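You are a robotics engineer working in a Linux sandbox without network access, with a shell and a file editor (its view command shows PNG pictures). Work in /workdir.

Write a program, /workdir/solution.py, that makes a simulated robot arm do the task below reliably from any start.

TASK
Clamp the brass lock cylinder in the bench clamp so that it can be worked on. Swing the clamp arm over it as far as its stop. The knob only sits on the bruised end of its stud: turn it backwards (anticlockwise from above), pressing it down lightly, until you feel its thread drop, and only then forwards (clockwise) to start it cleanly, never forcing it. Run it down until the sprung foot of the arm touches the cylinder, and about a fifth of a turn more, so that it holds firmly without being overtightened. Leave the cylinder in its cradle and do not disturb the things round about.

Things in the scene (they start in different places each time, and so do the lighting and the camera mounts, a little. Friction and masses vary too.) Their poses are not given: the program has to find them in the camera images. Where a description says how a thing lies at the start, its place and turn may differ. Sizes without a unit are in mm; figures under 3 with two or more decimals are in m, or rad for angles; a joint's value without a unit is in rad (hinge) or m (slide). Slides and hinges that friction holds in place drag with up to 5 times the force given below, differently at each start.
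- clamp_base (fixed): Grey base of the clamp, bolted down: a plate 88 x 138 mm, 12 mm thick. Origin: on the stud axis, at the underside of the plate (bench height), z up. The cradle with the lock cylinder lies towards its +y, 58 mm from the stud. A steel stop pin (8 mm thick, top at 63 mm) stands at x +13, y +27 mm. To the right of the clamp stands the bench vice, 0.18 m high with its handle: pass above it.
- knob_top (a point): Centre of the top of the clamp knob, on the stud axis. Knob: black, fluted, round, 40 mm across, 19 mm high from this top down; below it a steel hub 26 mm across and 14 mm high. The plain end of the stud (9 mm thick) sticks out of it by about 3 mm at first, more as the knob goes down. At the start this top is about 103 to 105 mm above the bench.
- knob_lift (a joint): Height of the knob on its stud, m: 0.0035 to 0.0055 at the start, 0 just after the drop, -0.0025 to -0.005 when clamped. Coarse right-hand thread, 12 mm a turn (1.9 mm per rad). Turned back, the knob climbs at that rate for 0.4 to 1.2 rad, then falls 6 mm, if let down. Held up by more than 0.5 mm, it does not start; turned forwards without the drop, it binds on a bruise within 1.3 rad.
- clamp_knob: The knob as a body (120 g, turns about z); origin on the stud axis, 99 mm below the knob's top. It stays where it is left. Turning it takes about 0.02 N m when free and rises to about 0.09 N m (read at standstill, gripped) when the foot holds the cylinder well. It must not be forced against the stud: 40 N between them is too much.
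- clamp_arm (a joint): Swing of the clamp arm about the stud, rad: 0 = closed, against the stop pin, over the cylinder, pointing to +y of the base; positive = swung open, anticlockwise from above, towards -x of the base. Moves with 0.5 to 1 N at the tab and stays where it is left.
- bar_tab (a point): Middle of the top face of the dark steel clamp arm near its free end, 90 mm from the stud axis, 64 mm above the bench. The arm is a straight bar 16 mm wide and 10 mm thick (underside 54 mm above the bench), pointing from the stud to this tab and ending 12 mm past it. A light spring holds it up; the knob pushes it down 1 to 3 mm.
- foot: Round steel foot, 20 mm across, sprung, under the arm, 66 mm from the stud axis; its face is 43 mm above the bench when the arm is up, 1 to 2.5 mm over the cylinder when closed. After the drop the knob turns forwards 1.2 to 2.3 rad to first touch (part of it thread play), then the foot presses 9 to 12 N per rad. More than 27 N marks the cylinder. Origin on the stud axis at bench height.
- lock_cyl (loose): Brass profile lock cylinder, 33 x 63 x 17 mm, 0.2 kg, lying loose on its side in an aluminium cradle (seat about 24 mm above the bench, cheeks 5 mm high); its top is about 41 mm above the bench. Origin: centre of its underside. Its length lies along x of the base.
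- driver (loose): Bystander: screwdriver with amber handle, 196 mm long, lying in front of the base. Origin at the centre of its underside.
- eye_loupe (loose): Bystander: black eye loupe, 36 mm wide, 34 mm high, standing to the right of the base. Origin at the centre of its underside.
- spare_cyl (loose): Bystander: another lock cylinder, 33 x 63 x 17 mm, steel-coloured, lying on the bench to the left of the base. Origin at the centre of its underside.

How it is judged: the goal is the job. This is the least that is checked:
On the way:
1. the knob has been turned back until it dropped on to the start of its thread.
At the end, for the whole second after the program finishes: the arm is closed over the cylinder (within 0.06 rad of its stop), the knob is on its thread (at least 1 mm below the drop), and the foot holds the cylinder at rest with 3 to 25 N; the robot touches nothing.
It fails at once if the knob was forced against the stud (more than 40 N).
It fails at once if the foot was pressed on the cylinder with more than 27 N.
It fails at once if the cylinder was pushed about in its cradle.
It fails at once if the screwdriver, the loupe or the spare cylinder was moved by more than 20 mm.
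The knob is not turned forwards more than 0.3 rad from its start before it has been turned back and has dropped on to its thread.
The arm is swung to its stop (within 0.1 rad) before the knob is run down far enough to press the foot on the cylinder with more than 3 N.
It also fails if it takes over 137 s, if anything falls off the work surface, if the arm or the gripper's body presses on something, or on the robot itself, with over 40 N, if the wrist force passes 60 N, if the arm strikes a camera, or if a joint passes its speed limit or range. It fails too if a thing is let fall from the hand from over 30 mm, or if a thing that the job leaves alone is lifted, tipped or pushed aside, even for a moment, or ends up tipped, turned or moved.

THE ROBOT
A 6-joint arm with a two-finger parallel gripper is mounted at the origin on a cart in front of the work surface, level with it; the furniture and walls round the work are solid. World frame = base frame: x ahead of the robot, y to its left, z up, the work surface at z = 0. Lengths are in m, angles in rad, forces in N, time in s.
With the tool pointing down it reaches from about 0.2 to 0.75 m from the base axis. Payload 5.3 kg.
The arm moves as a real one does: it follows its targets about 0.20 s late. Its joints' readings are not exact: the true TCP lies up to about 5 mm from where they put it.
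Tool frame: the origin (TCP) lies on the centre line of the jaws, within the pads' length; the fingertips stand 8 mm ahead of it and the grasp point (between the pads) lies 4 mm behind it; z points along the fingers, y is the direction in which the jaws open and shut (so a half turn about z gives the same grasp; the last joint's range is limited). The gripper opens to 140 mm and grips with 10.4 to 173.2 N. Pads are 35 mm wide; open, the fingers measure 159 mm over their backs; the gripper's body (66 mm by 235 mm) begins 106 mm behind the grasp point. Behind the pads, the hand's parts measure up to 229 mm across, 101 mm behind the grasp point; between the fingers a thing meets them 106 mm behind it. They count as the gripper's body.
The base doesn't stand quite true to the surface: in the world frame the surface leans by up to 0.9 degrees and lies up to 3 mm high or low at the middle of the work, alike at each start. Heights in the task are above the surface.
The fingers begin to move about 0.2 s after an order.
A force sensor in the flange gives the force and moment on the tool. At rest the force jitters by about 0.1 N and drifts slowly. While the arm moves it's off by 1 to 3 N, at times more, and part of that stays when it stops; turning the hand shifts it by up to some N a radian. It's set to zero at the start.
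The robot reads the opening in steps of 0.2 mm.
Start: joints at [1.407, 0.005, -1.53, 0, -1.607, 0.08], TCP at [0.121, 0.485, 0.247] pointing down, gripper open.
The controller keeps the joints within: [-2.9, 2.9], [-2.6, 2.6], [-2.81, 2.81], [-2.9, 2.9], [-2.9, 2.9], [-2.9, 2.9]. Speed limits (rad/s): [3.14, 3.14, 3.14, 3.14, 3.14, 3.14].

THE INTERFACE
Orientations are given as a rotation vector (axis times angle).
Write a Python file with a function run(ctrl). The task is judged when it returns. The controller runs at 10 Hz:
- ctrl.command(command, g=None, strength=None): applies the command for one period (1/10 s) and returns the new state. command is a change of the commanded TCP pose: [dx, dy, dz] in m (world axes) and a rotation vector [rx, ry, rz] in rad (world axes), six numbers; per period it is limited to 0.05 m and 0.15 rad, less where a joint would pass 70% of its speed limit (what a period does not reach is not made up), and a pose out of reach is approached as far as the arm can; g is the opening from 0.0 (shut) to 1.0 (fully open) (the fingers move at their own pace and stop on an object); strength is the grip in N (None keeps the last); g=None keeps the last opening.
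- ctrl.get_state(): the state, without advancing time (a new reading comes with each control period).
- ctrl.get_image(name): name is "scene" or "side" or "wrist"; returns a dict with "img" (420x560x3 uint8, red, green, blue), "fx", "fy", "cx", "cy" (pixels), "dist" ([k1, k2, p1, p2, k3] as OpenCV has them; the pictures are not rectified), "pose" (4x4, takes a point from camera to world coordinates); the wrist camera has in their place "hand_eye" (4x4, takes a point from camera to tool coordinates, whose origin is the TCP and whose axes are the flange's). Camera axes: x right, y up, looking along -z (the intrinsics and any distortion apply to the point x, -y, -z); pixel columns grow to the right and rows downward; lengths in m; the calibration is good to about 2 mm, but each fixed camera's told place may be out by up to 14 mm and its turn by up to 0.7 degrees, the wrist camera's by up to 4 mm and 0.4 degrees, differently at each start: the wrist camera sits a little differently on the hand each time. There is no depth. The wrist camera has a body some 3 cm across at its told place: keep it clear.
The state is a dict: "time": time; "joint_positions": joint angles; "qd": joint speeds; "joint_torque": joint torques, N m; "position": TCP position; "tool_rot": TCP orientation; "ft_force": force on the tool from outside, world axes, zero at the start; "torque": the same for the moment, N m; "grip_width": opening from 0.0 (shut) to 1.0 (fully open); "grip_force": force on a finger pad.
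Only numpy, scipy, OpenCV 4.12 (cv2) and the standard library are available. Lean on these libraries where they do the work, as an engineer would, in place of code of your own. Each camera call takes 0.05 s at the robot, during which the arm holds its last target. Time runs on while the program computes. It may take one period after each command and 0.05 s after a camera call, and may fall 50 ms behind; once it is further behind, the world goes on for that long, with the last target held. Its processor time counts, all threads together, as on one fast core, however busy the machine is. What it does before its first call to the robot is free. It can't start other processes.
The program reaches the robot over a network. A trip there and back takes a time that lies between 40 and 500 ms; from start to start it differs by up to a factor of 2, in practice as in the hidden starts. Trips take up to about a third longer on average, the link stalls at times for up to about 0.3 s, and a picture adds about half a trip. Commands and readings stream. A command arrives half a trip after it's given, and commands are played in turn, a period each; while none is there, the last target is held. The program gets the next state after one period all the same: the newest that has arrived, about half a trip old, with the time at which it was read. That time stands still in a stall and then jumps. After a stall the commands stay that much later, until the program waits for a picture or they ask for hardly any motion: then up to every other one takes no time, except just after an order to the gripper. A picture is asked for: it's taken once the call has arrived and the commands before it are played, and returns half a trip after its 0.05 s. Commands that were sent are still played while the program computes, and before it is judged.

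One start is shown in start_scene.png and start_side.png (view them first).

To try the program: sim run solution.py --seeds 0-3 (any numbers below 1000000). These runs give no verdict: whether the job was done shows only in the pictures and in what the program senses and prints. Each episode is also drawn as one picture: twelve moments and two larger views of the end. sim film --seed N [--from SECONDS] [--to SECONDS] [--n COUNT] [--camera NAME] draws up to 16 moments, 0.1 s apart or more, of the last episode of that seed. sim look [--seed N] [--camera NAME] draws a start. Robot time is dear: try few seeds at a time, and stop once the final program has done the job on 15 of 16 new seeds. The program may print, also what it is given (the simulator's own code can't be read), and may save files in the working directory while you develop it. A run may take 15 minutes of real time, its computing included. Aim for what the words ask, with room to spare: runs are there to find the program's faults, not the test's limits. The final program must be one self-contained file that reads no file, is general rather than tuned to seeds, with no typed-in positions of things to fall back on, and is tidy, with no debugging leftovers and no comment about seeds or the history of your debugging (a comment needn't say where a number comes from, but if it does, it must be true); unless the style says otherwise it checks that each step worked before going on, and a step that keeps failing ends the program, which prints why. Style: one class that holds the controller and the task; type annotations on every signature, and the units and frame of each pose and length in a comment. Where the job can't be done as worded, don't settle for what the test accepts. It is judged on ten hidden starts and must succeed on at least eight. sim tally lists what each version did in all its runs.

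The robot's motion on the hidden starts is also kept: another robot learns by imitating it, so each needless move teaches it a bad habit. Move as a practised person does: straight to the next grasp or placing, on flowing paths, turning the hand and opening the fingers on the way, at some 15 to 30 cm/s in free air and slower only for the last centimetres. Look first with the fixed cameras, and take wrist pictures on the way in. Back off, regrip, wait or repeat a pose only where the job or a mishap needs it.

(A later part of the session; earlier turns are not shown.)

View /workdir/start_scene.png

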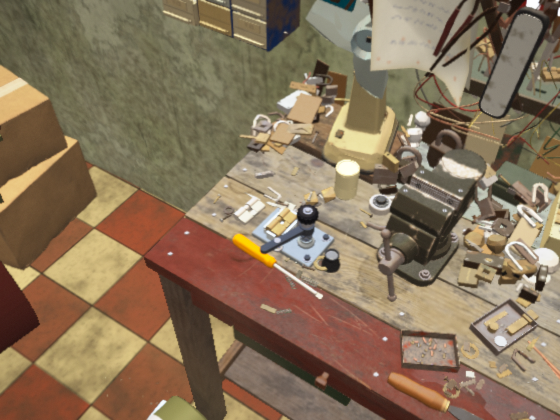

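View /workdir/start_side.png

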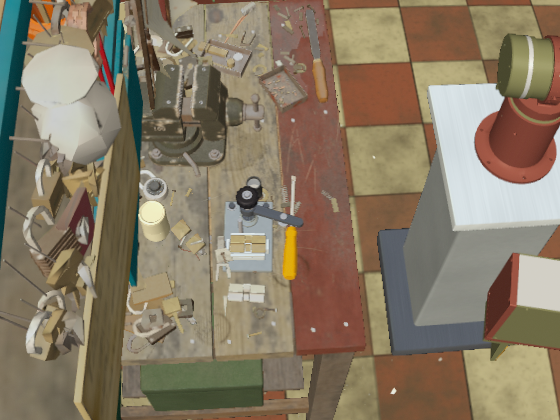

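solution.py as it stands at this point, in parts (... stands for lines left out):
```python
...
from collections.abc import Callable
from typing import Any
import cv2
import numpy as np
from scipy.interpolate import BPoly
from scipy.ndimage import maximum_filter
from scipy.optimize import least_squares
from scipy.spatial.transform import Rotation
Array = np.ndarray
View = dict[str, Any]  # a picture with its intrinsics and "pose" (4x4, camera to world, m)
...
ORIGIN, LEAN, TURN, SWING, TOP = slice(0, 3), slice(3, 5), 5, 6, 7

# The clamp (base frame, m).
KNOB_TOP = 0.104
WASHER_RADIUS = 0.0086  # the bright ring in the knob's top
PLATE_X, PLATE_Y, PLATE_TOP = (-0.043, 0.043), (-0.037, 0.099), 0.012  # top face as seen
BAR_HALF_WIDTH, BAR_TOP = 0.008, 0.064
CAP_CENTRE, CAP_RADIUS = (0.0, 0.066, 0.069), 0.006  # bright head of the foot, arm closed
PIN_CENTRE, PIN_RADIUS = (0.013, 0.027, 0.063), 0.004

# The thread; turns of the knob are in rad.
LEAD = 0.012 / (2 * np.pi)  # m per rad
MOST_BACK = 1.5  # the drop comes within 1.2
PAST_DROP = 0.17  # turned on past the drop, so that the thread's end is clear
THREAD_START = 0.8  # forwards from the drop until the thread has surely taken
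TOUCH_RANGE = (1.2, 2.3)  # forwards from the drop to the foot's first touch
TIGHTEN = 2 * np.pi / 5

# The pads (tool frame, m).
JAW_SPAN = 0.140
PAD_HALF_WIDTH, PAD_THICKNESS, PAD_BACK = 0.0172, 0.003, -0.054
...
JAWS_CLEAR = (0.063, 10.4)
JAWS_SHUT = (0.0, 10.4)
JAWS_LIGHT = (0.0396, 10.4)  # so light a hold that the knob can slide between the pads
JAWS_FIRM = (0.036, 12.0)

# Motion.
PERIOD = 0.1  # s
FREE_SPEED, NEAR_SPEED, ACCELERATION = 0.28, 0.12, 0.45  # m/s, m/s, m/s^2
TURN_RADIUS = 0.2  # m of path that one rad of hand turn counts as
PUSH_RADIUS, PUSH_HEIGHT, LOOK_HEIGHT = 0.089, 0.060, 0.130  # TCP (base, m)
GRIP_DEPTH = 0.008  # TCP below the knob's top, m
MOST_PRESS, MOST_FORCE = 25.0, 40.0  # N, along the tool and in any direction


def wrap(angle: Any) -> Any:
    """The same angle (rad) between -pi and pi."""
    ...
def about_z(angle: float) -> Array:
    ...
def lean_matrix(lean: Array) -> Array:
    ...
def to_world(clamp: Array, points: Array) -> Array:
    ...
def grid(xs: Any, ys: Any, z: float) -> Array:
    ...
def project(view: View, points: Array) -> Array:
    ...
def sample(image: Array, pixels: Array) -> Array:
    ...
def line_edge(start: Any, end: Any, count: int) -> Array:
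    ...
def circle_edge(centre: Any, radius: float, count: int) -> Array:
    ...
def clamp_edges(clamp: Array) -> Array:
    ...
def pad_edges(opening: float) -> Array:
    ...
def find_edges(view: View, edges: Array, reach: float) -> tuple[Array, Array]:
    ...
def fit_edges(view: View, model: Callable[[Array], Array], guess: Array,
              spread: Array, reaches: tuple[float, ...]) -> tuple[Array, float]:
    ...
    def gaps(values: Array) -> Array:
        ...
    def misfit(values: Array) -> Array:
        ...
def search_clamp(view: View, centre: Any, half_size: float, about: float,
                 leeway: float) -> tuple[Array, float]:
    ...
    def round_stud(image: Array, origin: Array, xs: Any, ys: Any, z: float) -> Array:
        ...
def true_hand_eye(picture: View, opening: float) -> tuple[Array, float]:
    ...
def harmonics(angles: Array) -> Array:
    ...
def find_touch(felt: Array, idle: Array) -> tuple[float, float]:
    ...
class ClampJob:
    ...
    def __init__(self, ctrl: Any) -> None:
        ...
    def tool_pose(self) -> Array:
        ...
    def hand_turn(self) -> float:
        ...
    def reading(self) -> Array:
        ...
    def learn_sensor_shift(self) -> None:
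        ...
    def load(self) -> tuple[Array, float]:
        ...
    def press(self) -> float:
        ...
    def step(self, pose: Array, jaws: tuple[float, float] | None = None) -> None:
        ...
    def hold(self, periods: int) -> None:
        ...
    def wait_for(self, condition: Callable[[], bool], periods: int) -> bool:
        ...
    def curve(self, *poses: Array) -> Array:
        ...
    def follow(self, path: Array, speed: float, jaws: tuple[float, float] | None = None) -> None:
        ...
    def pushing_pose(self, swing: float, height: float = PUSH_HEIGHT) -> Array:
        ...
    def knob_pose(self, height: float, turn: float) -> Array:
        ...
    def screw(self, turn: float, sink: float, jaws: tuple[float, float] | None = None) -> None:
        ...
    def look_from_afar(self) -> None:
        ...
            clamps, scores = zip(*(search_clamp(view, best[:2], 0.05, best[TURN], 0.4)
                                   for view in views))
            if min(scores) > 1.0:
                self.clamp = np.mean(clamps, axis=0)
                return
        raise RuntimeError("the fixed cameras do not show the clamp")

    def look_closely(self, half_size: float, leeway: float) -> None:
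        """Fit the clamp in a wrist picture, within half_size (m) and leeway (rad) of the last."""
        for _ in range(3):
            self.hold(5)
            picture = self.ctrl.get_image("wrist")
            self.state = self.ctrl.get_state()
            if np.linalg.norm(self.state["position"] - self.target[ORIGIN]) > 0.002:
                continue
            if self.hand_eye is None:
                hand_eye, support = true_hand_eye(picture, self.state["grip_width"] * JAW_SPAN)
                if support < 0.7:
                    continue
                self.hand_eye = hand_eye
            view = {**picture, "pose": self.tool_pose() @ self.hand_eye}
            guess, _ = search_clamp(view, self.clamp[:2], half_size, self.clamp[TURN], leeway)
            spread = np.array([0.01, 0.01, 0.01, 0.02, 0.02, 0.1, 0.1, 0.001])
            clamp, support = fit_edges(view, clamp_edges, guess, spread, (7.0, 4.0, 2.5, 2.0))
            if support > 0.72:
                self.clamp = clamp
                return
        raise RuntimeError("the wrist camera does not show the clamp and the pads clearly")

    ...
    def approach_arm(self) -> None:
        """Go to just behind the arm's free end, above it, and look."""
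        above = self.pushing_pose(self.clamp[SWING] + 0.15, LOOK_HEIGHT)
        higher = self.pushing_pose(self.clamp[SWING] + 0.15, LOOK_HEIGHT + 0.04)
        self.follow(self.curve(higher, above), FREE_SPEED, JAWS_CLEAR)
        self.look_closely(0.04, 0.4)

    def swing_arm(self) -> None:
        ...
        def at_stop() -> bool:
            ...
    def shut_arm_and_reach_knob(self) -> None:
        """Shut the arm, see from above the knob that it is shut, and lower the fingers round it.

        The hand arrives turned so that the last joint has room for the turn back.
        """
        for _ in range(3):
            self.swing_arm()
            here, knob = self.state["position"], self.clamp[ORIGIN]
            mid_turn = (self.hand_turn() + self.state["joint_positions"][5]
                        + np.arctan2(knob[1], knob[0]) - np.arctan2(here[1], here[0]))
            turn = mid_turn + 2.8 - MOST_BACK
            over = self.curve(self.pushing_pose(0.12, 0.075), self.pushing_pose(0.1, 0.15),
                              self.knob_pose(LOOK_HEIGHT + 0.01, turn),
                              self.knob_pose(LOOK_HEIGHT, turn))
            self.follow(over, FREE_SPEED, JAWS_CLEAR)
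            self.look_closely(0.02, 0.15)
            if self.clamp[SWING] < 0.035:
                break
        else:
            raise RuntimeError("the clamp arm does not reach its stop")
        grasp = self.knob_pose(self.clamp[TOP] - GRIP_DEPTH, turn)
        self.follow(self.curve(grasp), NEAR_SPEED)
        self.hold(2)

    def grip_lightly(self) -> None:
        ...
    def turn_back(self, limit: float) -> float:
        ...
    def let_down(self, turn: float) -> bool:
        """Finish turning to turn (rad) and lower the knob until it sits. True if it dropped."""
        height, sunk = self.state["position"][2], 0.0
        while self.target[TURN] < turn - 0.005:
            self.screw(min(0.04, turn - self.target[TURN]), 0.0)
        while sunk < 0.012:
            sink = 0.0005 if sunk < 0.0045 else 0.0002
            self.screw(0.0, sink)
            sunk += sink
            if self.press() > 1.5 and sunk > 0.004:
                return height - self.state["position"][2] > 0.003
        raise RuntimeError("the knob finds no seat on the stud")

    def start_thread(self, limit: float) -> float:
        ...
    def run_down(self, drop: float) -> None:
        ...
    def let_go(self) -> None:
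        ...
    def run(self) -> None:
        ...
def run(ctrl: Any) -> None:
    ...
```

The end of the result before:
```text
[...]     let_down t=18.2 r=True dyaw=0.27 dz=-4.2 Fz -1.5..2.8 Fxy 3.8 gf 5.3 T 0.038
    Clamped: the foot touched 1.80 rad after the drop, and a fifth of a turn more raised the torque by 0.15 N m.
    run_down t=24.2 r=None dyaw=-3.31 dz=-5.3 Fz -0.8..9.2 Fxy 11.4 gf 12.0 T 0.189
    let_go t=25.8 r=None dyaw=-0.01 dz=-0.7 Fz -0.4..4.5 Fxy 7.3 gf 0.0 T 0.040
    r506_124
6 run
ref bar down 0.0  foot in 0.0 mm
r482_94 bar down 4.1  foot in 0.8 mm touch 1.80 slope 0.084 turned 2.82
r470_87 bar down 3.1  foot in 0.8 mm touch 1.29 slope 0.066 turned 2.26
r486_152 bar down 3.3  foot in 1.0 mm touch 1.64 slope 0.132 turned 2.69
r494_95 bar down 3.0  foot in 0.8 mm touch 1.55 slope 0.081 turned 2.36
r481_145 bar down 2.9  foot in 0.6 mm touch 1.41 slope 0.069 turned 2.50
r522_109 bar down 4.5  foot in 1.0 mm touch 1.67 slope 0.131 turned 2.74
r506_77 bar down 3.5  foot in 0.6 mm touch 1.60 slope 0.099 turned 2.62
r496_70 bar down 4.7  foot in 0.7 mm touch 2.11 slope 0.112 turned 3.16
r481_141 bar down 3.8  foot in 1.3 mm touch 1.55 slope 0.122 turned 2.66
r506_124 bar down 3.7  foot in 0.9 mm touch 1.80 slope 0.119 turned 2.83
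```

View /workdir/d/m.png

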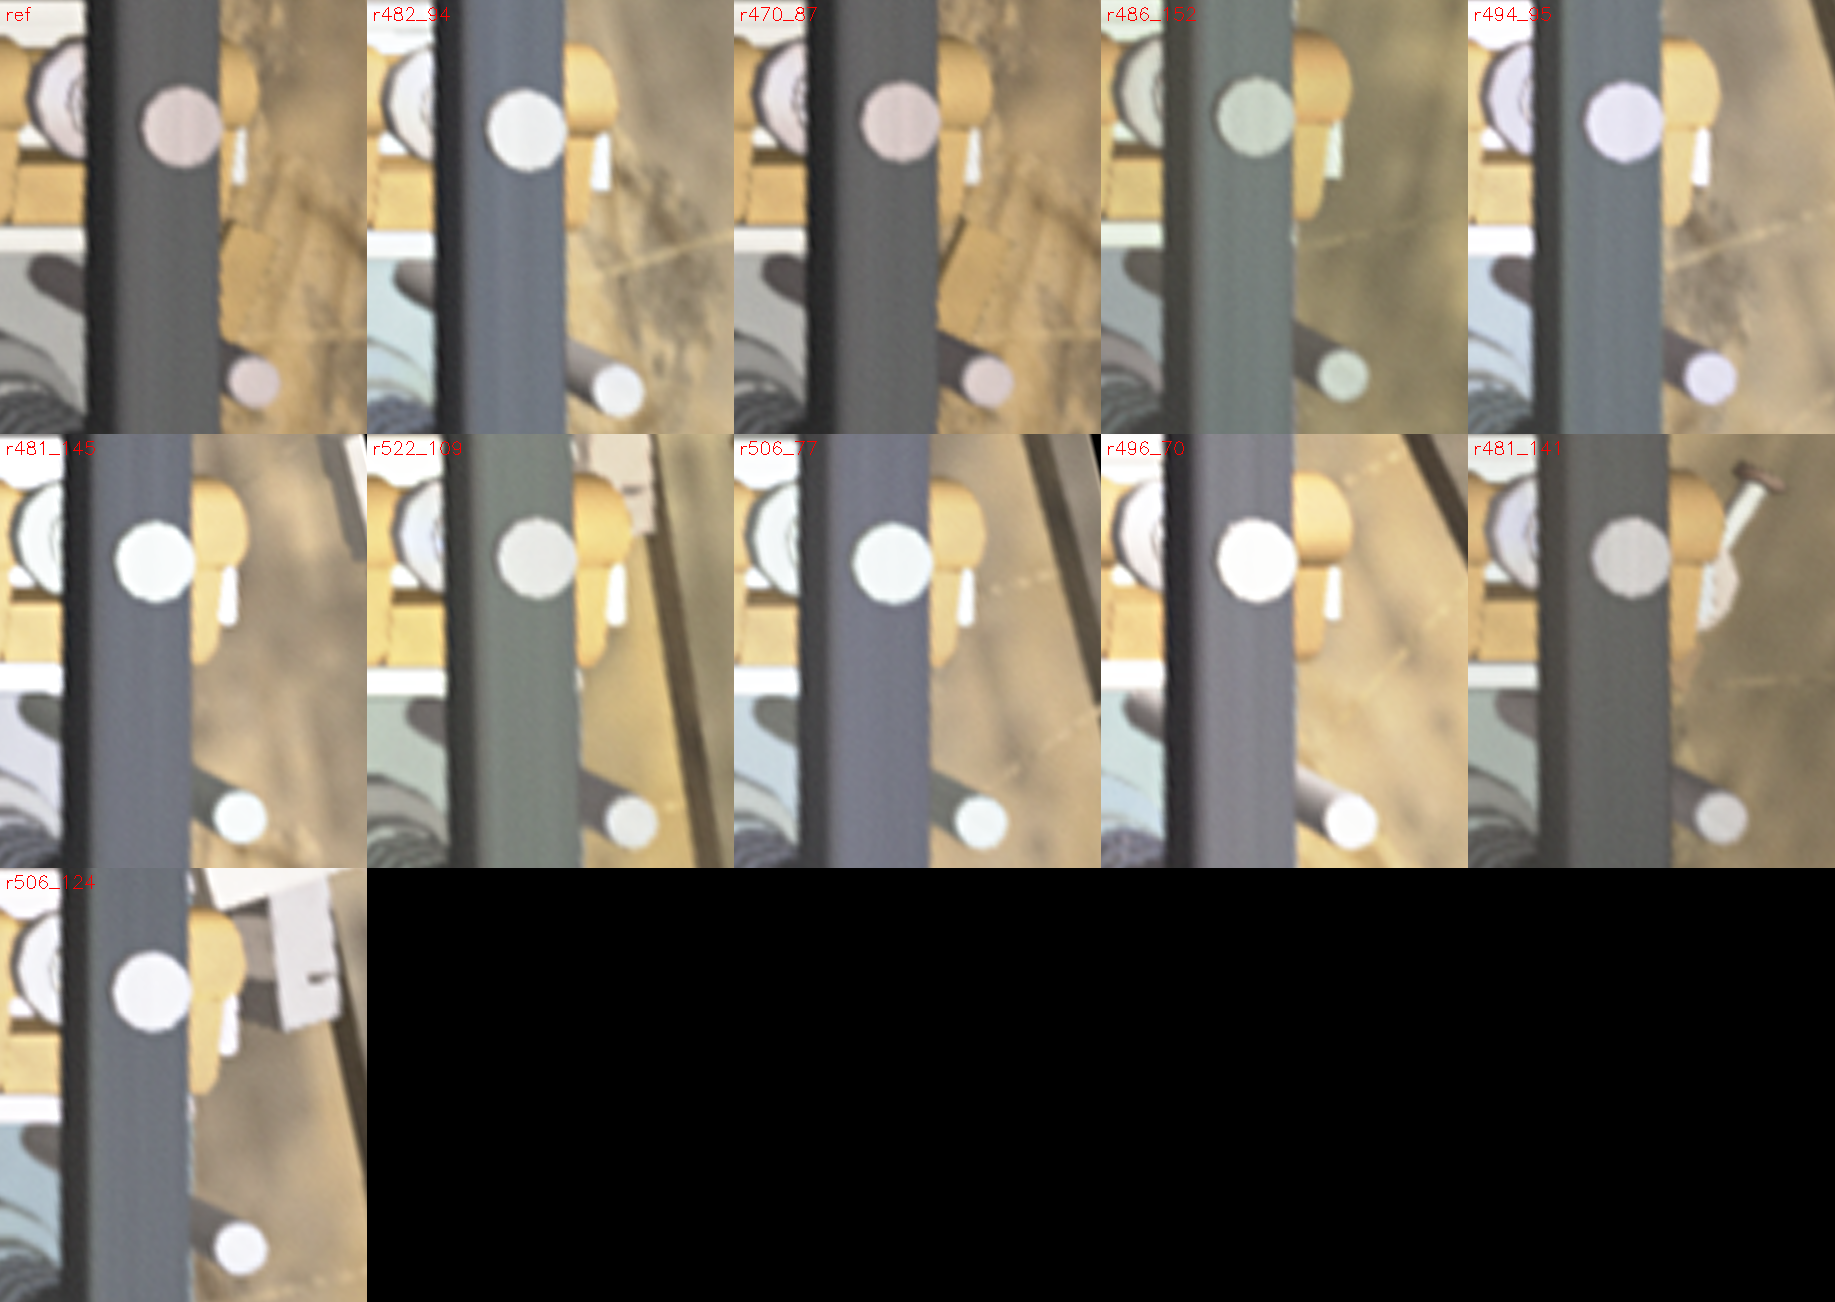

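```bash
cd /workdir; python3 - <<'E'
s=open('solution.py').read()
def rep(a,b):
    global s
    assert a in s,a;s=s.replace(a,b)
rep("MOST_BACK = 1.5  # the drop comes within 1.2","MOST_BACK = 1.7  # the drop comes within 1.2; the rest allows for slip and for feeling it late")
rep("mid_turn + 2.8 -","mid_turn + LAST_JOINT_RANGE -")
rep("PUSH_RADIUS, PUSH_HEIGHT, LOOK","LAST_JOINT_RANGE = 2.85  # rad each way, just inside its limit\nPUSH_RADIUS, PUSH_HEIGHT, LOOK")
rep("(0.0, 0.066, 0.069), 0.006  # bright head of the foot, arm closed","(0.0, 0.066, 0.067), 0.006  # bright cap over the foot, arm closed")
rep('''            if self.press() > 1.5 and sunk > 0.004:
                return height - self.state["position"][2] > 0.003
''','''            dropped = bool(height - self.state["position"][2] > 0.0025)
            if sunk > 0.004 and self.press() > (1.5 if dropped else 4.0):
                return dropped
''')
rep('''    def look_closely(self, half_size: float, leeway: float) -> None:
        """Fit the clamp in a wrist picture, within half_size (m) and leeway (rad) of the last."""''','''    def look_closely(self, seen_before: bool) -> None:
        """Fit the clamp in a wrist picture. If it was seen closely before, only its arm has moved."""''')
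rep('''            guess, _ = search_clamp(view, self.clamp[:2], half_size, self.clamp[TURN], leeway)
            spread = np.array([0.01, 0.01, 0.01, 0.02, 0.02, 0.1, 0.1, 0.001])
''','''            doubt = 0.4 if seen_before else 1.0
            guess, _ = search_clamp(view, self.clamp[:2], 0.04 * doubt, self.clamp[TURN], 0.4 * doubt)
            if seen_before:
                guess[SWING] += guess[TURN] - self.clamp[TURN]
                guess[:SWING] = self.clamp[:SWING]
            spread = doubt * np.array([0.01, 0.01, 0.01, 0.02, 0.02, 0.1, 0.1, 0.001])
''')
rep("look_closely(0.04, 0.4)","look_closely(seen_before=False)");rep("look_closely(0.02, 0.15)","look_closely(seen_before=True)")
open('solution.py','w').write(s)
E
python3 - <<'E'
import sys;sys.path.insert(0,'/workdir')
from solution import *
import glob,pickle
np.set_printoptions(precision=4,suppress=True,linewidth=170)
sp=np.array([0.01, 0.01, 0.01, 0.02, 0.02, 0.1, 0.1, 0.001]);top=lambda k:to_world(k,np.array([0,0,k[7]]))
for f in glob.glob('/workdir/d/r[0-9]*.pkl'):
    L,v,k,FT,VW=pickle.load(open(f,'rb'));v1,v2=VW[1][0],VW[2][0]
    g,_=search_clamp(v1,k[:2]+.015,.04,k[5],.4);a,s1=fit_edges(v1,clamp_edges,g,sp,(7,4,2.5,2))
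    g,_=search_clamp(v2,a[:2],.016,a[5],.16);g[6]+=g[5]-a[5];g[:6]=a[:6];b,s2=fit_edges(v2,clamp_edges,g,sp*.4,(7,4,2.5,2))
    print(f[-12:],round(s1,2),round(s2,2),b[3:],(top(b)-top(a))*1e3,(top(b)-top(k))*1e3,[round(l['s']['joint_positions'][5],2) for l in L if l['ph']=='turn_back'][0])
E
cat solution.py; awk 'length>102' solution.py
```

```text
/r482_94.pkl 0.89 0.94 [ 0.0103  0.0157 -0.2467 -0.0024  0.1041] [-0.3845  0.1267 -0.6679] [-0.0122 -0.2562 -0.6329] -1.3
r486_152.pkl 0.89 0.92 [-0.0016  0.0195  0.2014 -0.0025  0.1041] [ 0.5271 -0.8776  1.124 ] [ 0.022  -0.2263 -0.5045] -1.3
r481_145.pkl 0.92 0.94 [-0.0031  0.0216 -0.1949  0.001   0.1038] [-0.2496  0.4027  1.4652] [ 0.0178 -0.0955 -0.0935] -1.29
r481_141.pkl 0.91 0.91 [ 0.0083  0.0291  0.3581 -0.008   0.1044] [-0.3565 -0.7732  0.1578] [ 0.0016 -0.4014 -1.0686] -1.3
r522_109.pkl 0.87 0.84 [ 0.0197  0.02   -0.1382  0.0049  0.1046] [-1.0504 -0.8543 -1.6984] [ 0.0265  0.0555 -0.0753] -1.32
/r494_95.pkl 0.92 0.92 [-0.0014  0.0198 -0.2929  0.0027  0.1037] [-0.4595 -0.2285  0.5378] [ 0.0106 -0.0389  0.0908] -1.29
/r496_70.pkl 0.94 0.93 [-0.0007  0.0081 -0.461   0.0084  0.1041] [-0.3616  0.339   0.4608] [-0.0224 -0.1294 -0.3187] -1.29
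/r506_77.pkl 0.93 0.93 [ 0.0058  0.0138 -0.2666  0.0016  0.1042] [-0.3865  0.1456 -0.0272] [-0.027  -0.2046 -0.5486] -1.3
/r470_87.pkl 0.95 0.94 [ 0.0039  0.0247  0.0479 -0.0044  0.1045] [-0.5721 -0.6577  0.0096] [-0.0495 -0.3512 -1.014 ] -1.3
r506_124.pkl 0.91 0.91 [-0.0051  0.0198 -0.2115  0.0015  0.1039] [-0.3861  0.4403  1.2726] [-0.0139 -0.1765 -0.3315] -1.29
"""Clamp a lock cylinder: swing the clamp arm shut, start the knob on its thread, run it down.

Lengths are in m, angles in rad, forces in N, moments in N m, times in s. Frames:
  world  the robot's base frame
  tool   origin at the TCP, z along the fingers, y the way the jaws move
  base   the clamp's: origin on the stud axis at bench height, z up, y towards the cradle
"""
from collections.abc import Callable
from typing import Any

import cv2
import numpy as np
from scipy.interpolate import BPoly
from scipy.ndimage import maximum_filter
from scipy.optimize import least_squares
from scipy.spatial.transform import Rotation

Array = np.ndarray
View = dict[str, Any]  # a picture with its intrinsics and "pose" (4x4, camera to world, m)

# The clamp's state is one vector: base origin (world, m), lean of the stud about world x
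# and y, turn of the base about the stud and swing of the arm (rad), knob top (base z, m).
# A hand pose is laid out alike: TCP (world, m), lean, turn of tool x from world x (rad).
ORIGIN, LEAN, TURN, SWING, TOP = slice(0, 3), slice(3, 5), 5, 6, 7

# The clamp (base frame, m).
KNOB_TOP = 0.104
WASHER_RADIUS = 0.0086  # the bright ring in the knob's top
PLATE_X, PLATE_Y, PLATE_TOP = (-0.043, 0.043), (-0.037, 0.099), 0.012  # top face as seen
BAR_HALF_WIDTH, BAR_TOP = 0.008, 0.064
CAP_CENTRE, CAP_RADIUS = (0.0, 0.066, 0.067), 0.006  # bright cap over the foot, arm closed
PIN_CENTRE, PIN_RADIUS = (0.013, 0.027, 0.063), 0.004

# The thread; turns of the knob are in rad.
LEAD = 0.012 / (2 * np.pi)  # m per rad
MOST_BACK = 1.7  # the drop comes within 1.2; the rest allows for slip and for feeling it late
PAST_DROP = 0.17  # turned on past the drop, so that the thread's end is clear
THREAD_START = 0.8  # forwards from the drop until the thread has surely taken
TOUCH_RANGE = (1.2, 2.3)  # forwards from the drop to the foot's first touch
TIGHTEN = 2 * np.pi / 5

# The pads (tool frame, m).
JAW_SPAN = 0.140
PAD_HALF_WIDTH, PAD_THICKNESS, PAD_BACK = 0.0172, 0.003, -0.054

# Jaw orders: opening (m) and strength (N).
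JAWS_CLEAR = (0.063, 10.4)
JAWS_SHUT = (0.0, 10.4)
JAWS_LIGHT = (0.0396, 10.4)  # so light a hold that the knob can slide between the pads
JAWS_FIRM = (0.036, 12.0)

# Motion.
PERIOD = 0.1  # s
FREE_SPEED, NEAR_SPEED, ACCELERATION = 0.28, 0.12, 0.45  # m/s, m/s, m/s^2
TURN_RADIUS = 0.2  # m of path that one rad of hand turn counts as
LAST_JOINT_RANGE = 2.85  # rad each way, just inside its limit
PUSH_RADIUS, PUSH_HEIGHT, LOOK_HEIGHT = 0.089, 0.060, 0.130  # TCP (base, m)
GRIP_DEPTH = 0.008  # TCP below the knob's top, m
MOST_PRESS, MOST_FORCE = 25.0, 40.0  # N, along the tool and in any direction


def wrap(angle: Any) -> Any:
    """The same angle (rad) between -pi and pi."""
    return (angle + np.pi) % (2 * np.pi) - np.pi


def about_z(angle: float) -> Array:
    """Rotation matrix for a turn about z (rad)."""
    return Rotation.from_rotvec([0.0, 0.0, angle]).as_matrix()


def lean_matrix(lean: Array) -> Array:
    """Rotation matrix for a small lean about world x and y (rad)."""
    return Rotation.from_rotvec([*lean, 0.0]).as_matrix()


def to_world(clamp: Array, points: Array) -> Array:
    """Points of the base frame (m) in the world frame (m)."""
    return points @ (lean_matrix(clamp[LEAN]) @ about_z(clamp[TURN])).T + clamp[ORIGIN]


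def grid(xs: Any, ys: Any, z: float) -> Array:
    """All points (x, y, z), shaped (len(ys), len(xs), 3), in the caller's frame (m)."""
    x, y = np.meshgrid(xs, ys)
    return np.stack([x, y, np.full(x.shape, z)], axis=-1)


def project(view: View, points: Array) -> Array:
    """Pixels (column, row) of points (m) in the frame that the view's pose leads to."""
    local = (points - view["pose"][:3, 3]) @ view["pose"][:3, :3]
    plane = local[..., :2] / local[..., 2:] * [-1.0, 1.0]
    r2 = np.sum(plane**2, axis=-1, keepdims=True)
    k1, k2, _, _, k3 = view["dist"]
    plane = plane * (1.0 + r2 * (k1 + r2 * (k2 + r2 * k3)))
    return plane * [view["fx"], view["fy"]] + [view["cx"], view["cy"]]


def sample(image: Array, pixels: Array) -> Array:
    """The image's values at an (m, n, 2) array of pixels."""
    return cv2.remap(image, pixels.astype(np.float32), None, cv2.INTER_LINEAR,
                     borderMode=cv2.BORDER_REPLICATE)


def line_edge(start: Any, end: Any, count: int) -> Array:
    """A straight edge as (count, 2, 3): points on it, each with one a little further on (m)."""
    points = np.linspace(start, end, count)
    return np.stack([points, points + 0.01 * (points[-1] - points[0])], axis=1)


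def circle_edge(centre: Any, radius: float, count: int) -> Array:
    """A level circle as (count, 2, 3): points on it, each with one a little further on (m)."""
    angles = np.linspace(0.0, 2 * np.pi, count, endpoint=False)[:, None] + [0.0, 0.01]
    return centre + radius * np.stack([np.cos(angles), np.sin(angles), 0.0 * angles], axis=2)


def clamp_edges(clamp: Array) -> Array:
    """The clamp's clear edges as seen from above (world, m)."""
    (x0, x1), (y0, y1), z = PLATE_X, PLATE_Y, PLATE_TOP
    fixed = [line_edge((x, y0 + 0.004, z), (x, y1 - 0.004, z), 30) for x in PLATE_X]
    fixed += [line_edge((x0 + 0.004, y, z), (x1 - 0.004, y, z), 20) for y in PLATE_Y]
    fixed += [circle_edge(PIN_CENTRE, PIN_RADIUS, 10),
              circle_edge((0.0, 0.0, clamp[TOP]), WASHER_RADIUS, 36)]
    arm = [line_edge((x, 0.035, BAR_TOP), (x, 0.092, BAR_TOP), 10)
           for x in (-BAR_HALF_WIDTH, BAR_HALF_WIDTH)]
    arm.append(circle_edge(CAP_CENTRE, CAP_RADIUS, 24))
    swung = np.concatenate(arm) @ about_z(clamp[SWING]).T
    return to_world(clamp, np.concatenate([*fixed, swung]))


def pad_edges(opening: float) -> Array:
    """Where the yellow pads meet the dark fingers (tool, m), at a jaw opening (m)."""
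    edges = []
    for side in (-1, 1):
        x, y = PAD_HALF_WIDTH, side * (opening / 2 + PAD_THICKNESS)
        flank = [(x, y, -0.006), (x, y, PAD_BACK + 0.006)]
        back = [(x - 0.004, y, PAD_BACK), (-0.004, y, PAD_BACK)]
        edges += [line_edge(*ends[::side], 16) for ends in (flank, back)]
    return np.concatenate(edges)


def find_edges(view: View, edges: Array, reach: float) -> tuple[Array, Array]:
    """The strongest step within reach (pixels) of each edge point, and the search direction.

    In a one-channel picture only steps that darken towards the edge's left count.
    """
    pixels = project(view, edges)
    across = (pixels[:, 1] - pixels[:, 0])[:, ::-1] * [1.0, -1.0]
    across /= np.linalg.norm(across, axis=1, keepdims=True)
    offsets = np.arange(-reach, reach + 0.05, 0.1)
    lines = pixels[:, :1] + offsets[:, None] * across[:, None]
    image = cv2.GaussianBlur(view["img"].astype(np.float32), (0, 0), 0.6)
    step = sample(image, lines - 0.7 * across[:, None]) - sample(image, lines + 0.7 * across[:, None])
    strength = step if step.ndim == 2 else np.linalg.norm(step, axis=2)
    strength = cv2.GaussianBlur(strength, (21, 1), 4.0) * (1.0 - 0.3 * (offsets / reach) ** 2)
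    return lines[np.arange(len(lines)), strength.argmax(axis=1)], across


def fit_edges(view: View, model: Callable[[Array], Array], guess: Array,
              spread: Array, reaches: tuple[float, ...]) -> tuple[Array, float]:
    """Fit a model, which gives edges (m) for its parameters, to the picture.

    spread is how far each parameter may be from its guess. Returns the parameters and the
    share of edge points that were found within a pixel of the model.
    """
    def gaps(values: Array) -> Array:
        return np.sum((project(view, model(values)[:, 0]) - pixels) * across, axis=1)

    def misfit(values: Array) -> Array:
        return np.r_[np.arctan(gaps(values) / (reach / 3)), (values - guess) / spread]

    best = guess
    for reach in reaches:
        pixels, across = find_edges(view, model(best), reach)
        best = least_squares(misfit, best, x_scale=spread, max_nfev=10).x
    return best, float(np.mean(np.abs(gaps(best)) < 1.0))


def search_clamp(view: View, centre: Any, half_size: float, about: float,
                 leeway: float) -> tuple[Array, float]:
    """Look for the clamp in a square (world x and y, m), turned by about +- leeway (rad).

    Dark rings with a bright middle are candidates for the knob; the right one has the
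    grey plate, the brass cylinder and the dark arm with its bright cap round it.
    Returns the clamp's state and a score.
    """
    rgb = view["img"].astype(np.float32)
    light = np.log(rgb.mean(axis=2) + 20.0)
    warmth = (rgb[..., 0] - rgb[..., 2]) / (rgb[..., 0] + rgb[..., 2] + 20.0)

    cell = 0.0015
    span = np.arange(-half_size, half_size, cell)
    places = grid(centre[0] + span, centre[1] + span, KNOB_TOP)
    radius = np.linalg.norm(grid(*[np.arange(-12, 13) * cell] * 2, 0.0), axis=2)
    middle, ring = radius < 0.007, (radius > 0.011) & (radius < 0.018)
    response = cv2.filter2D(sample(light, project(view, places)), -1,
                            middle / middle.sum() - ring / ring.sum())
    peaks = np.flatnonzero(response == maximum_filter(response, 11))
    peaks = peaks[np.argsort(-response.flat[peaks])[:8]]

    angles = about + np.arange(-np.pi, np.pi, 0.03)
    turns = Rotation.from_rotvec(np.outer(angles, [0.0, 0.0, 1.0])).as_matrix()

    def round_stud(image: Array, origin: Array, xs: Any, ys: Any, z: float) -> Array:
        """Mean of the image over a patch (base, m), for each turn about origin (world, m)."""
        patch = grid(xs, ys, z).reshape(-1, 3) @ turns.transpose(0, 2, 1)
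        return sample(image, project(view, origin + patch)).mean(axis=1)

    results = []
    for peak in peaks:
        origin = places.reshape(-1, 3)[peak] * [1.0, 1.0, 0.0]
        brass = round_stud(warmth, origin, (-0.026, -0.014, 0.014, 0.026), (0.048, 0.058, 0.068), 0.039)
        plate = (round_stud(warmth, origin, np.linspace(-0.038, 0.038, 8), (0.096,), PLATE_TOP)
                 + round_stud(warmth, origin, (-0.038, 0.038), np.linspace(-0.03, 0.03, 5), PLATE_TOP)) / 2
        bar = ((-0.004, 0.004), (0.036, 0.044, 0.052, 0.080, 0.088, 0.095), BAR_TOP)
        arm = (round_stud(light, origin, (-0.002, 0.002), (0.064, 0.068), CAP_CENTRE[2])
               - round_stud(light, origin, *bar) - 3.0 * round_stud(np.abs(warmth), origin, *bar))
        base = np.where(np.abs(angles - about) <= leeway, 4.0 * (brass - plate), -np.inf)
        turn = angles[base.argmax()]
        swings = wrap(angles - turn)
        arm = np.where((swings > -0.2) & (swings < 2.0), arm, -np.inf)
        score = float(response.flat[peak] + base.max() + arm.max())
        results.append((np.r_[origin, 0.0, 0.0, turn, swings[arm.argmax()], KNOB_TOP], score))
    return max(results, key=lambda result: result[1])


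def true_hand_eye(picture: View, opening: float) -> tuple[Array, float]:
    """The wrist camera's pose (4x4, camera to tool, m), corrected by where it sees the pads."""
    rgb = picture["img"].astype(np.float32)
    pose = np.array(picture["hand_eye"], dtype=float)
    view = {**picture, "img": rgb[..., 0] - rgb[..., 2], "pose": pose}
    pads = pad_edges(opening)
    shift, support = fit_edges(view, lambda shift: pads - shift, np.zeros(3),
                               np.full(3, 0.004), (14.0, 8.0, 4.0, 2.5))
    pose[:3, 3] += shift
    return pose, support


def harmonics(angles: Array) -> Array:
    """Rows of 1, cos and sin for angles (rad)."""
    return np.c_[np.ones(len(angles)), np.cos(angles), np.sin(angles)]


def find_touch(felt: Array, idle: Array) -> tuple[float, float]:
    """Where the torque begins to climb (rad forwards from the drop) and its slope (N m/rad).

    Rows of felt: turn from the drop (rad), force (tool, N), torque against the turn (N m).
    The torque due to the hand's own loads is fitted too, and so is the sensor's zero, which is
    sure only near the turns in idle (rad from the drop). While no climb shows, the answer lies
    in the part of the turn that is still to come.
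    """
    turned, side_x, side_y, pull, torque = felt.T
    loads = np.c_[side_x, side_y, np.maximum(-pull, 0.0), np.maximum(pull, 0.0)]
    noise = 0.012
    # Unknowns: slope, free-running torque, lever of each load (m), three terms of the zero.
    usual = np.array([0.09, 0.02, 0.0, 0.0, 0.001, 0.005, 0.0, 0.0, 0.0])
    spread = np.array([0.03, 0.01, 0.001, 0.001, 0.002, 0.001, 0.05, 0.05, 0.05])
    known = np.r_[np.diag(1.0 / spread), np.c_[np.zeros((len(idle), 6)), harmonics(idle) / noise]]
    wanted = np.r_[torque / noise, usual / spread, np.zeros(len(idle))]
    knees = np.arange(TOUCH_RANGE[0] - 0.2, TOUCH_RANGE[1] + 0.2, 0.025)
    costs, slopes = [], []
    for knee in knees:
        terms = np.c_[np.maximum(turned - knee, 0.0), np.ones(len(felt)), loads, harmonics(turned)]
        factors, cost, _, _ = np.linalg.lstsq(np.r_[terms / noise, known], wanted, rcond=None)
        costs.append(cost[0])
        slopes.append(factors[0])
    weights = np.exp((min(costs) - np.array(costs)) / 2)
    touch = np.clip(np.average(knees, weights=weights), *TOUCH_RANGE)
    return float(touch), float(np.average(slopes, weights=weights))


class ClampJob:
    """The robot's controller and the steps of the job. A failed step raises RuntimeError."""

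    def __init__(self, ctrl: Any) -> None:
        self.ctrl = ctrl
        self.state = ctrl.get_state()
        self.target = np.r_[self.state["position"], 0.0, 0.0, 0.0]  # commanded hand pose
        self.target[TURN] = self.hand_turn()
        self.clamp = np.zeros(8)  # the clamp's state as last seen
        self.hand_eye: Array | None = None  # 4x4, wrist camera to tool, m
        self.sensor_shift = np.zeros((3, 6))  # idle wrench = [1, cos, sin](hand turn) @ this
        self.idle_readings: list[Array] = []  # taken while the fingers touched nothing
< truncated lines 293-304 >
...om above), not wrapped."""
        x, y = self.tool_pose()[:2, 0]
        return float(self.target[TURN] + wrap(np.arctan2(y, x) - self.target[TURN]))

    def reading(self) -> Array:
        """The hand's turn (rad), then the sensor's force and moment (world, N and N m)."""
        return np.r_[self.hand_turn(), self.state["ft_force"], self.state["torque"]]

    def learn_sensor_shift(self) -> None:
        """Fit how the idle sensor shifts as the hand turns, from readings in free air."""
        readings = np.array(self.idle_readings)
        turn, wrench = readings[:, 0], readings[:, 1:]
        terms = harmonics(turn)
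        self.sensor_shift = np.linalg.lstsq(terms, wrench, rcond=None)[0]
        # The level force is a fixed part and one that turns with the hand; the vertical is fixed.
        fixed, turning = np.linalg.lstsq(np.c_[terms[:, 0], np.exp(1j * turn)],
                                         wrench[:, 0] + 1j * wrench[:, 1], rcond=None)[0]
        level = np.array([fixed, turning, 1j * turning])
        self.sensor_shift[:, :3] = np.c_[level.real, level.imag, [np.median(wrench[-9:, 2]), 0, 0]]

    def load(self) -> tuple[Array, float]:
        """Force on the hand (world, N) and torque about its axis (N m, anticlockwise)."""
        turn, *wrench = self.reading()
        wrench = wrench - np.array([1.0, np.cos(turn), np.sin(turn)]) @ self.sensor_shift
        return wrench[:3], float(-wrench[3:] @ self.tool_pose()[:3, 2])

    def press(self) -> float:
        """How hard the hand presses down (N)."""
        return float(self.load()[0][2])

    # Moving

    def step(self, pose: Array, jaws: tuple[float, float] | None = None) -> None:
        """Command a hand pose (world, m and rad), and perhaps the jaws, for one period."""
        new, old = (lean_matrix(p[LEAN]) @ about_z(p[TURN]) for p in (pose, self.target))
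        change = np.r_[(pose - self.target)[ORIGIN], Rotation.from_matrix(new @ old.T).as_rotvec()]
        order = {"g": jaws[0] / JAW_SPAN, "strength": jaws[1]} if jaws else {}
        self.state = self.ctrl.command(change, **order)
        self.target = pose.copy()
        if self.state["grip_force"] < 0.01:
            self.idle_readings.append(self.reading())

    def hold(self, periods: int) -> None:
        """Keep still."""
        for _ in range(periods):
            self.step(self.target)

    def wait_for(self, condition: Callable[[], bool], periods: int) -> bool:
        """Keep still until the condition holds, at most so many periods."""
        for _ in range(periods):
            if condition():
                return True
            self.hold(1)
        return condition()

    def curve(self, *poses: Array) -> Array:
        """A Bezier path from the commanded pose by these hand poses (world, m and rad)."""
        return BPoly(np.array([self.target, *poses])[:, None], [0, 1])(np.linspace(0, 1, 200))

    def follow(self, path: Array, speed: float, jaws: tuple[float, float] | None = None) -> None:
        """Run along hand poses (world, m and rad) at up to speed (m/s), easing in and out.

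        The jaws get their order once the hand is under way.
        """
        steps = np.diff(path, axis=0)
        lengths = np.maximum(np.linalg.norm(steps[:, ORIGIN], axis=1),
                             TURN_RADIUS * np.abs(steps[:, TURN])) + 1e-9
        gone = np.r_[0.0, np.cumsum(lengths)]
        speeds = np.minimum(speed, np.sqrt(2 * ACCELERATION * np.minimum(gone, gone[-1] - gone)))
        times = np.r_[0.0, np.cumsum(2 * lengths / (speeds[1:] + speeds[:-1]))]
        ticks = np.linspace(0.0, times[-1], max(3, int(np.ceil(times[-1] / PERIOD))) + 1)[1:]
        poses = np.stack([np.interp(ticks, times, column) for column in path.T], axis=1)
        for index, pose in enumerate(poses):
            self.step(pose, jaws if index == 2 else None)
            if np.linalg.norm(self.load()[0]) > MOST_FORCE:
                raise RuntimeError("the hand ran into something")

    def pushing_pose(self, swing: float, height: float = PUSH_HEIGHT) -> Array:
        """Hand pose (world) with the fingers' edge on the arm at a swing (rad); height: base, m."""
        tcp = about_z(swing) @ [-BAR_HALF_WIDTH - PAD_HALF_WIDTH, PUSH_RADIUS, height]
        return np.r_[to_world(self.clamp, tcp), self.clamp[LEAN], self.clamp[TURN] + swing]

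    def knob_pose(self, height: float, turn: float) -> Array:
        """Hand pose (world) on the stud axis at a height (base, m) and turn (rad)."""
        return np.r_[to_world(self.clamp, np.array([0.0, 0.0, height])), self.clamp[LEAN], turn]

    def screw(self, turn: float, sink: float, jaws: tuple[float, float] | None = None) -> None:
        """One period on the knob: turn (rad, anticlockwise), sink (m), yield to side loads."""
        force, _ = self.load()
        if abs(force[2]) > MOST_PRESS or np.linalg.norm(force) > MOST_FORCE:
            raise RuntimeError("the load on the knob grew too high")
        pose = self.target.copy()
        pose[ORIGIN] -= sink * lean_matrix(pose[LEAN])[:, 2]
        pose[:2] += 1e-5 * force[:2]
        pose[TURN] += turn
        self.step(pose, jaws)

    # Looking

    def look_from_afar(self) -> None:
        """Place the clamp to about 15 mm with the two fixed cameras."""
        for _ in range(3):
            views = [self.ctrl.get_image(name) for name in ("scene", "side")]
            # The square searched covers the arm's reach ahead of the robot.
            best, _ = max((search_clamp(view, (0.45, 0.0), 0.33, 0.0, np.pi) for view in views),
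                          key=lambda result: result[1])
            clamps, scores = zip(*(search_clamp(view, best[:2], 0.05, best[TURN], 0.4)
                                   for view in views))
            if min(scores) > 1.0:
                self.clamp = np.mean(clamps, axis=0)
                return
        raise RuntimeError("the fixed cameras do not show the clamp")

    def look_closely(self, seen_before: bool) -> None:
        """Fit the clamp in a wrist picture. If it was seen closely before, only its arm has moved."""
        for _ in range(3):
            self.hold(5)
            picture = self.ctrl.get_image("wrist")
            self.state = self.ctrl.get_state()
            if np.linalg.norm(self.state["position"] - self.target[ORIGIN]) > 0.002:
                continue
            if self.hand_eye is None:
                hand_eye, support = true_hand_eye(picture, self.state["grip_width"] * JAW_SPAN)
                if support < 0.7:
                    continue
                self.hand_eye = hand_eye
            view = {**picture, "pose": self.tool_pose() @ self.hand_eye}
            doubt = 0.4 if seen_before else 1.0
            guess, _ = search_clamp(view, self.clamp[:2], 0.04 * doubt, self.clamp[TURN], 0.4 * doubt)
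            if seen_before:
                guess[SWING] += guess[TURN] - self.clamp[TURN]
                guess[:SWING] = self.clamp[:SWING]
            spread = doubt * np.array([0.01, 0.01, 0.01, 0.02, 0.02, 0.1, 0.1, 0.001])
            clamp, support = fit_edges(view, clamp_edges, guess, spread, (7.0, 4.0, 2.5, 2.0))
            if support > 0.72:
                self.clamp = clamp
                return
        raise RuntimeError("the wrist camera does not show the clamp and the pads clearly")

    # The job

    def approach_arm(self) -> None:
        """Go to just behind the arm's free end, above it, and look."""
        above = self.pushing_pose(self.clamp[SWING] + 0.15, LOOK_HEIGHT)
        higher = self.pushing_pose(self.clamp[SWING] + 0.15, LOOK_HEIGHT + 0.04)
        self.follow(self.curve(higher, above), FREE_SPEED, JAWS_CLEAR)
        self.look_closely(seen_before=False)

    def swing_arm(self) -> None:
        """Come down behind the arm and push it round with shut fingers until the stop is felt."""
        start, swing = self.clamp[SWING] + 0.07, -0.03
        down = self.curve(self.pushing_pose(start + 0.08, LOOK_HEIGHT),
                          self.pushing_pose(start + 0.08, LOOK_HEIGHT - 0.01),
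                          self.pushing_pose(start + 0.10), self.pushing_pose(start))
        arc = [self.pushing_pose(angle) for angle in np.linspace(start, swing, 80)[1:]]
        self.follow(np.r_[down, arc], NEAR_SPEED, JAWS_SHUT)
        drag = self.state["grip_force"]  # the hand lags, so the arm is still sliding

        def at_stop() -> bool:
            return self.state["grip_force"] > drag + 0.8

        self.wait_for(lambda: at_stop() or self.hand_turn() < self.target[TURN] + 0.005, 12)
        while not at_stop() and swing > -0.07:
            swing -= 0.004
            self.step(self.pushing_pose(swing))

    def shut_arm_and_reach_knob(self) -> None:
        """Shut the arm, see from above the knob that it is shut, and lower the fingers round it.

        The hand arrives turned so that the last joint has room for the turn back.
        """
        for _ in range(3):
            self.swing_arm()
            here, knob = self.state["position"], self.clamp[ORIGIN]
            mid_turn = (self.hand_turn() + self.state["joint_positions"][5]
                        + np.arctan2(knob[1], knob[0]) - np.arctan2(here[1], here[0]))
            turn = mid_turn + LAST_JOINT_RANGE - MOST_BACK
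            over = self.curve(self.pushing_pose(0.12, 0.075), self.pushing_pose(0.1, 0.15),
                              self.knob_pose(LOOK_HEIGHT + 0.01, turn),
                              self.knob_pose(LOOK_HEIGHT, turn))
            self.follow(over, FREE_SPEED, JAWS_CLEAR)
            self.look_closely(seen_before=True)
            if self.clamp[SWING] < 0.035:
                break
        else:
            raise RuntimeError("the clamp arm does not reach its stop")
        grasp = self.knob_pose(self.clamp[TOP] - GRIP_DEPTH, turn)
        self.follow(self.curve(grasp), NEAR_SPEED)
        self.hold(2)

    def grip_lightly(self) -> None:
        """Close on the knob with a few N, and zero the sensor by what it read until then."""
        opening, strength = JAWS_LIGHT
        for squeeze in (0.0, 0.0001, 0.0003, 0.0006, 0.002):
            self.step(self.target, (opening - squeeze, strength))
            if self.wait_for(lambda: self.state["grip_force"] > 3.5
                             and self.state["grip_width"] * JAW_SPAN < opening + 0.001, 14):
                self.learn_sensor_shift()
                return
        raise RuntimeError("the fingers get no hold on the knob")

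    def turn_back(self, limit: float) -> float:
        """Turn back until the thread gives way, at most to limit. Hand turns in and out (rad).

        The hand keeps its height, so the climbing knob slides up between the pads and is
        pressed down by their friction alone.
        """
        peak = 0.0
        for _ in range(60):
            press = self.press()
            peak = max(peak, press)
            if (peak > 2.5 and press < 0.15 * peak) or self.hand_turn() > limit - 0.01:
                break
            self.screw(min(0.04, limit - self.target[TURN]), 0.0)
        return self.hand_turn()

    def let_down(self, turn: float) -> bool:
        """Finish turning to turn (rad) and lower the knob until it sits. True if it dropped."""
        height, sunk = self.state["position"][2], 0.0
        while self.target[TURN] < turn - 0.005:
            self.screw(min(0.04, turn - self.target[TURN]), 0.0)
        while sunk < 0.012:
            sink = 0.0005 if sunk < 0.0045 else 0.0002
            self.screw(0.0, sink)
            sunk += sink
            dropped = bool(height - self.state["position"][2] > 0.0025)
            if sunk > 0.004 and self.press() > (1.5 if dropped else 4.0):
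                return dropped
        raise RuntimeError("the knob finds no seat on the stud")

    def start_thread(self, limit: float) -> float:
        """Drop the knob on to its thread, turning at most to limit. Returns the drop's turn (rad)."""
        for _ in range(2):
            drop = self.turn_back(limit)
            if self.let_down(min(drop + PAST_DROP, limit)):
                return drop
        raise RuntimeError("the knob does not drop on to its thread")

    def run_down(self, drop: float) -> None:
        """Turn forwards from the drop (hand turn, rad) to a fifth of a turn past first touch."""
        felt: list[Array] = []
        idle = drop - np.array(self.idle_readings)[:, 0]
        touch, slope, pace, started = TOUCH_RANGE[1], 0.0, 0.0, False
        while (left := self.target[TURN] - (drop - touch - TIGHTEN)) > 0.005:
            # Until the thread has taken, the knob is held lightly and pressed down;
            # after that it is held firmly and only followed.
            jaws = None
            if not started and drop - self.target[TURN] > THREAD_START:
                started, jaws = True, JAWS_FIRM
            pace = min(pace + 0.02, 0.08 if started else 0.06, 0.02 + 0.12 * left, left)
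            excess = self.press() - (0.5 if started else 3.0)
            self.screw(-pace, pace * LEAD * np.clip(1.0 - excess / 4.0, -1.0, 2.0), jaws)

            force, torque = self.load()
            turned = drop - self.hand_turn()
            if turned > 0.0:
                felt.append(np.r_[turned, force @ self.tool_pose()[:3, :3], torque])
                touch, slope = find_touch(np.array(felt), idle)
                if min(row[4] for row in felt[-2:]) > (0.16 if turned < TOUCH_RANGE[0] else 0.26):
                    raise RuntimeError("the knob binds and must not be forced")
        self.wait_for(lambda: self.hand_turn() < self.target[TURN] + 0.02, 12)
        if slope * TIGHTEN < 0.03:
            raise RuntimeError("the foot was not felt to press on the cylinder")
        print(f"Clamped: the foot touched {touch:.2f} rad after the drop, and a fifth of a turn "
              f"more raised the torque by {slope * TIGHTEN:.2f} N m.")

    def let_go(self) -> None:
        """Open the fingers and lift the hand 50 mm."""
        self.step(self.target, JAWS_CLEAR)
        self.wait_for(lambda: self.state["grip_width"] * JAW_SPAN > 0.044, 15)
        self.follow(self.curve(self.target + [0.0, 0.0, 0.05, 0.0, 0.0, 0.0]), FREE_SPEED)

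    def run(self) -> None:
        """Do the job; if a step fails, say why and leave the clamp alone."""
        try:
            self.look_from_afar()
            self.approach_arm()
            try:
                self.shut_arm_and_reach_knob()
                self.grip_lightly()
                self.run_down(self.start_thread(self.target[TURN] + MOST_BACK))
            finally:
                self.let_go()
        except RuntimeError as failure:
            print(f"Stopped: {failure}.")


def run(ctrl: Any) -> None:
    """Entry point."""
    ClampJob(ctrl).run()
        brass = round_stud(warmth, origin, (-0.026, -0.014, 0.014, 0.026), (0.048, 0.058, 0.068), 0.039)
                 + round_stud(warmth, origin, (-0.038, 0.038), np.linspace(-0.03, 0.03, 5), PLATE_TOP)) / 2
```

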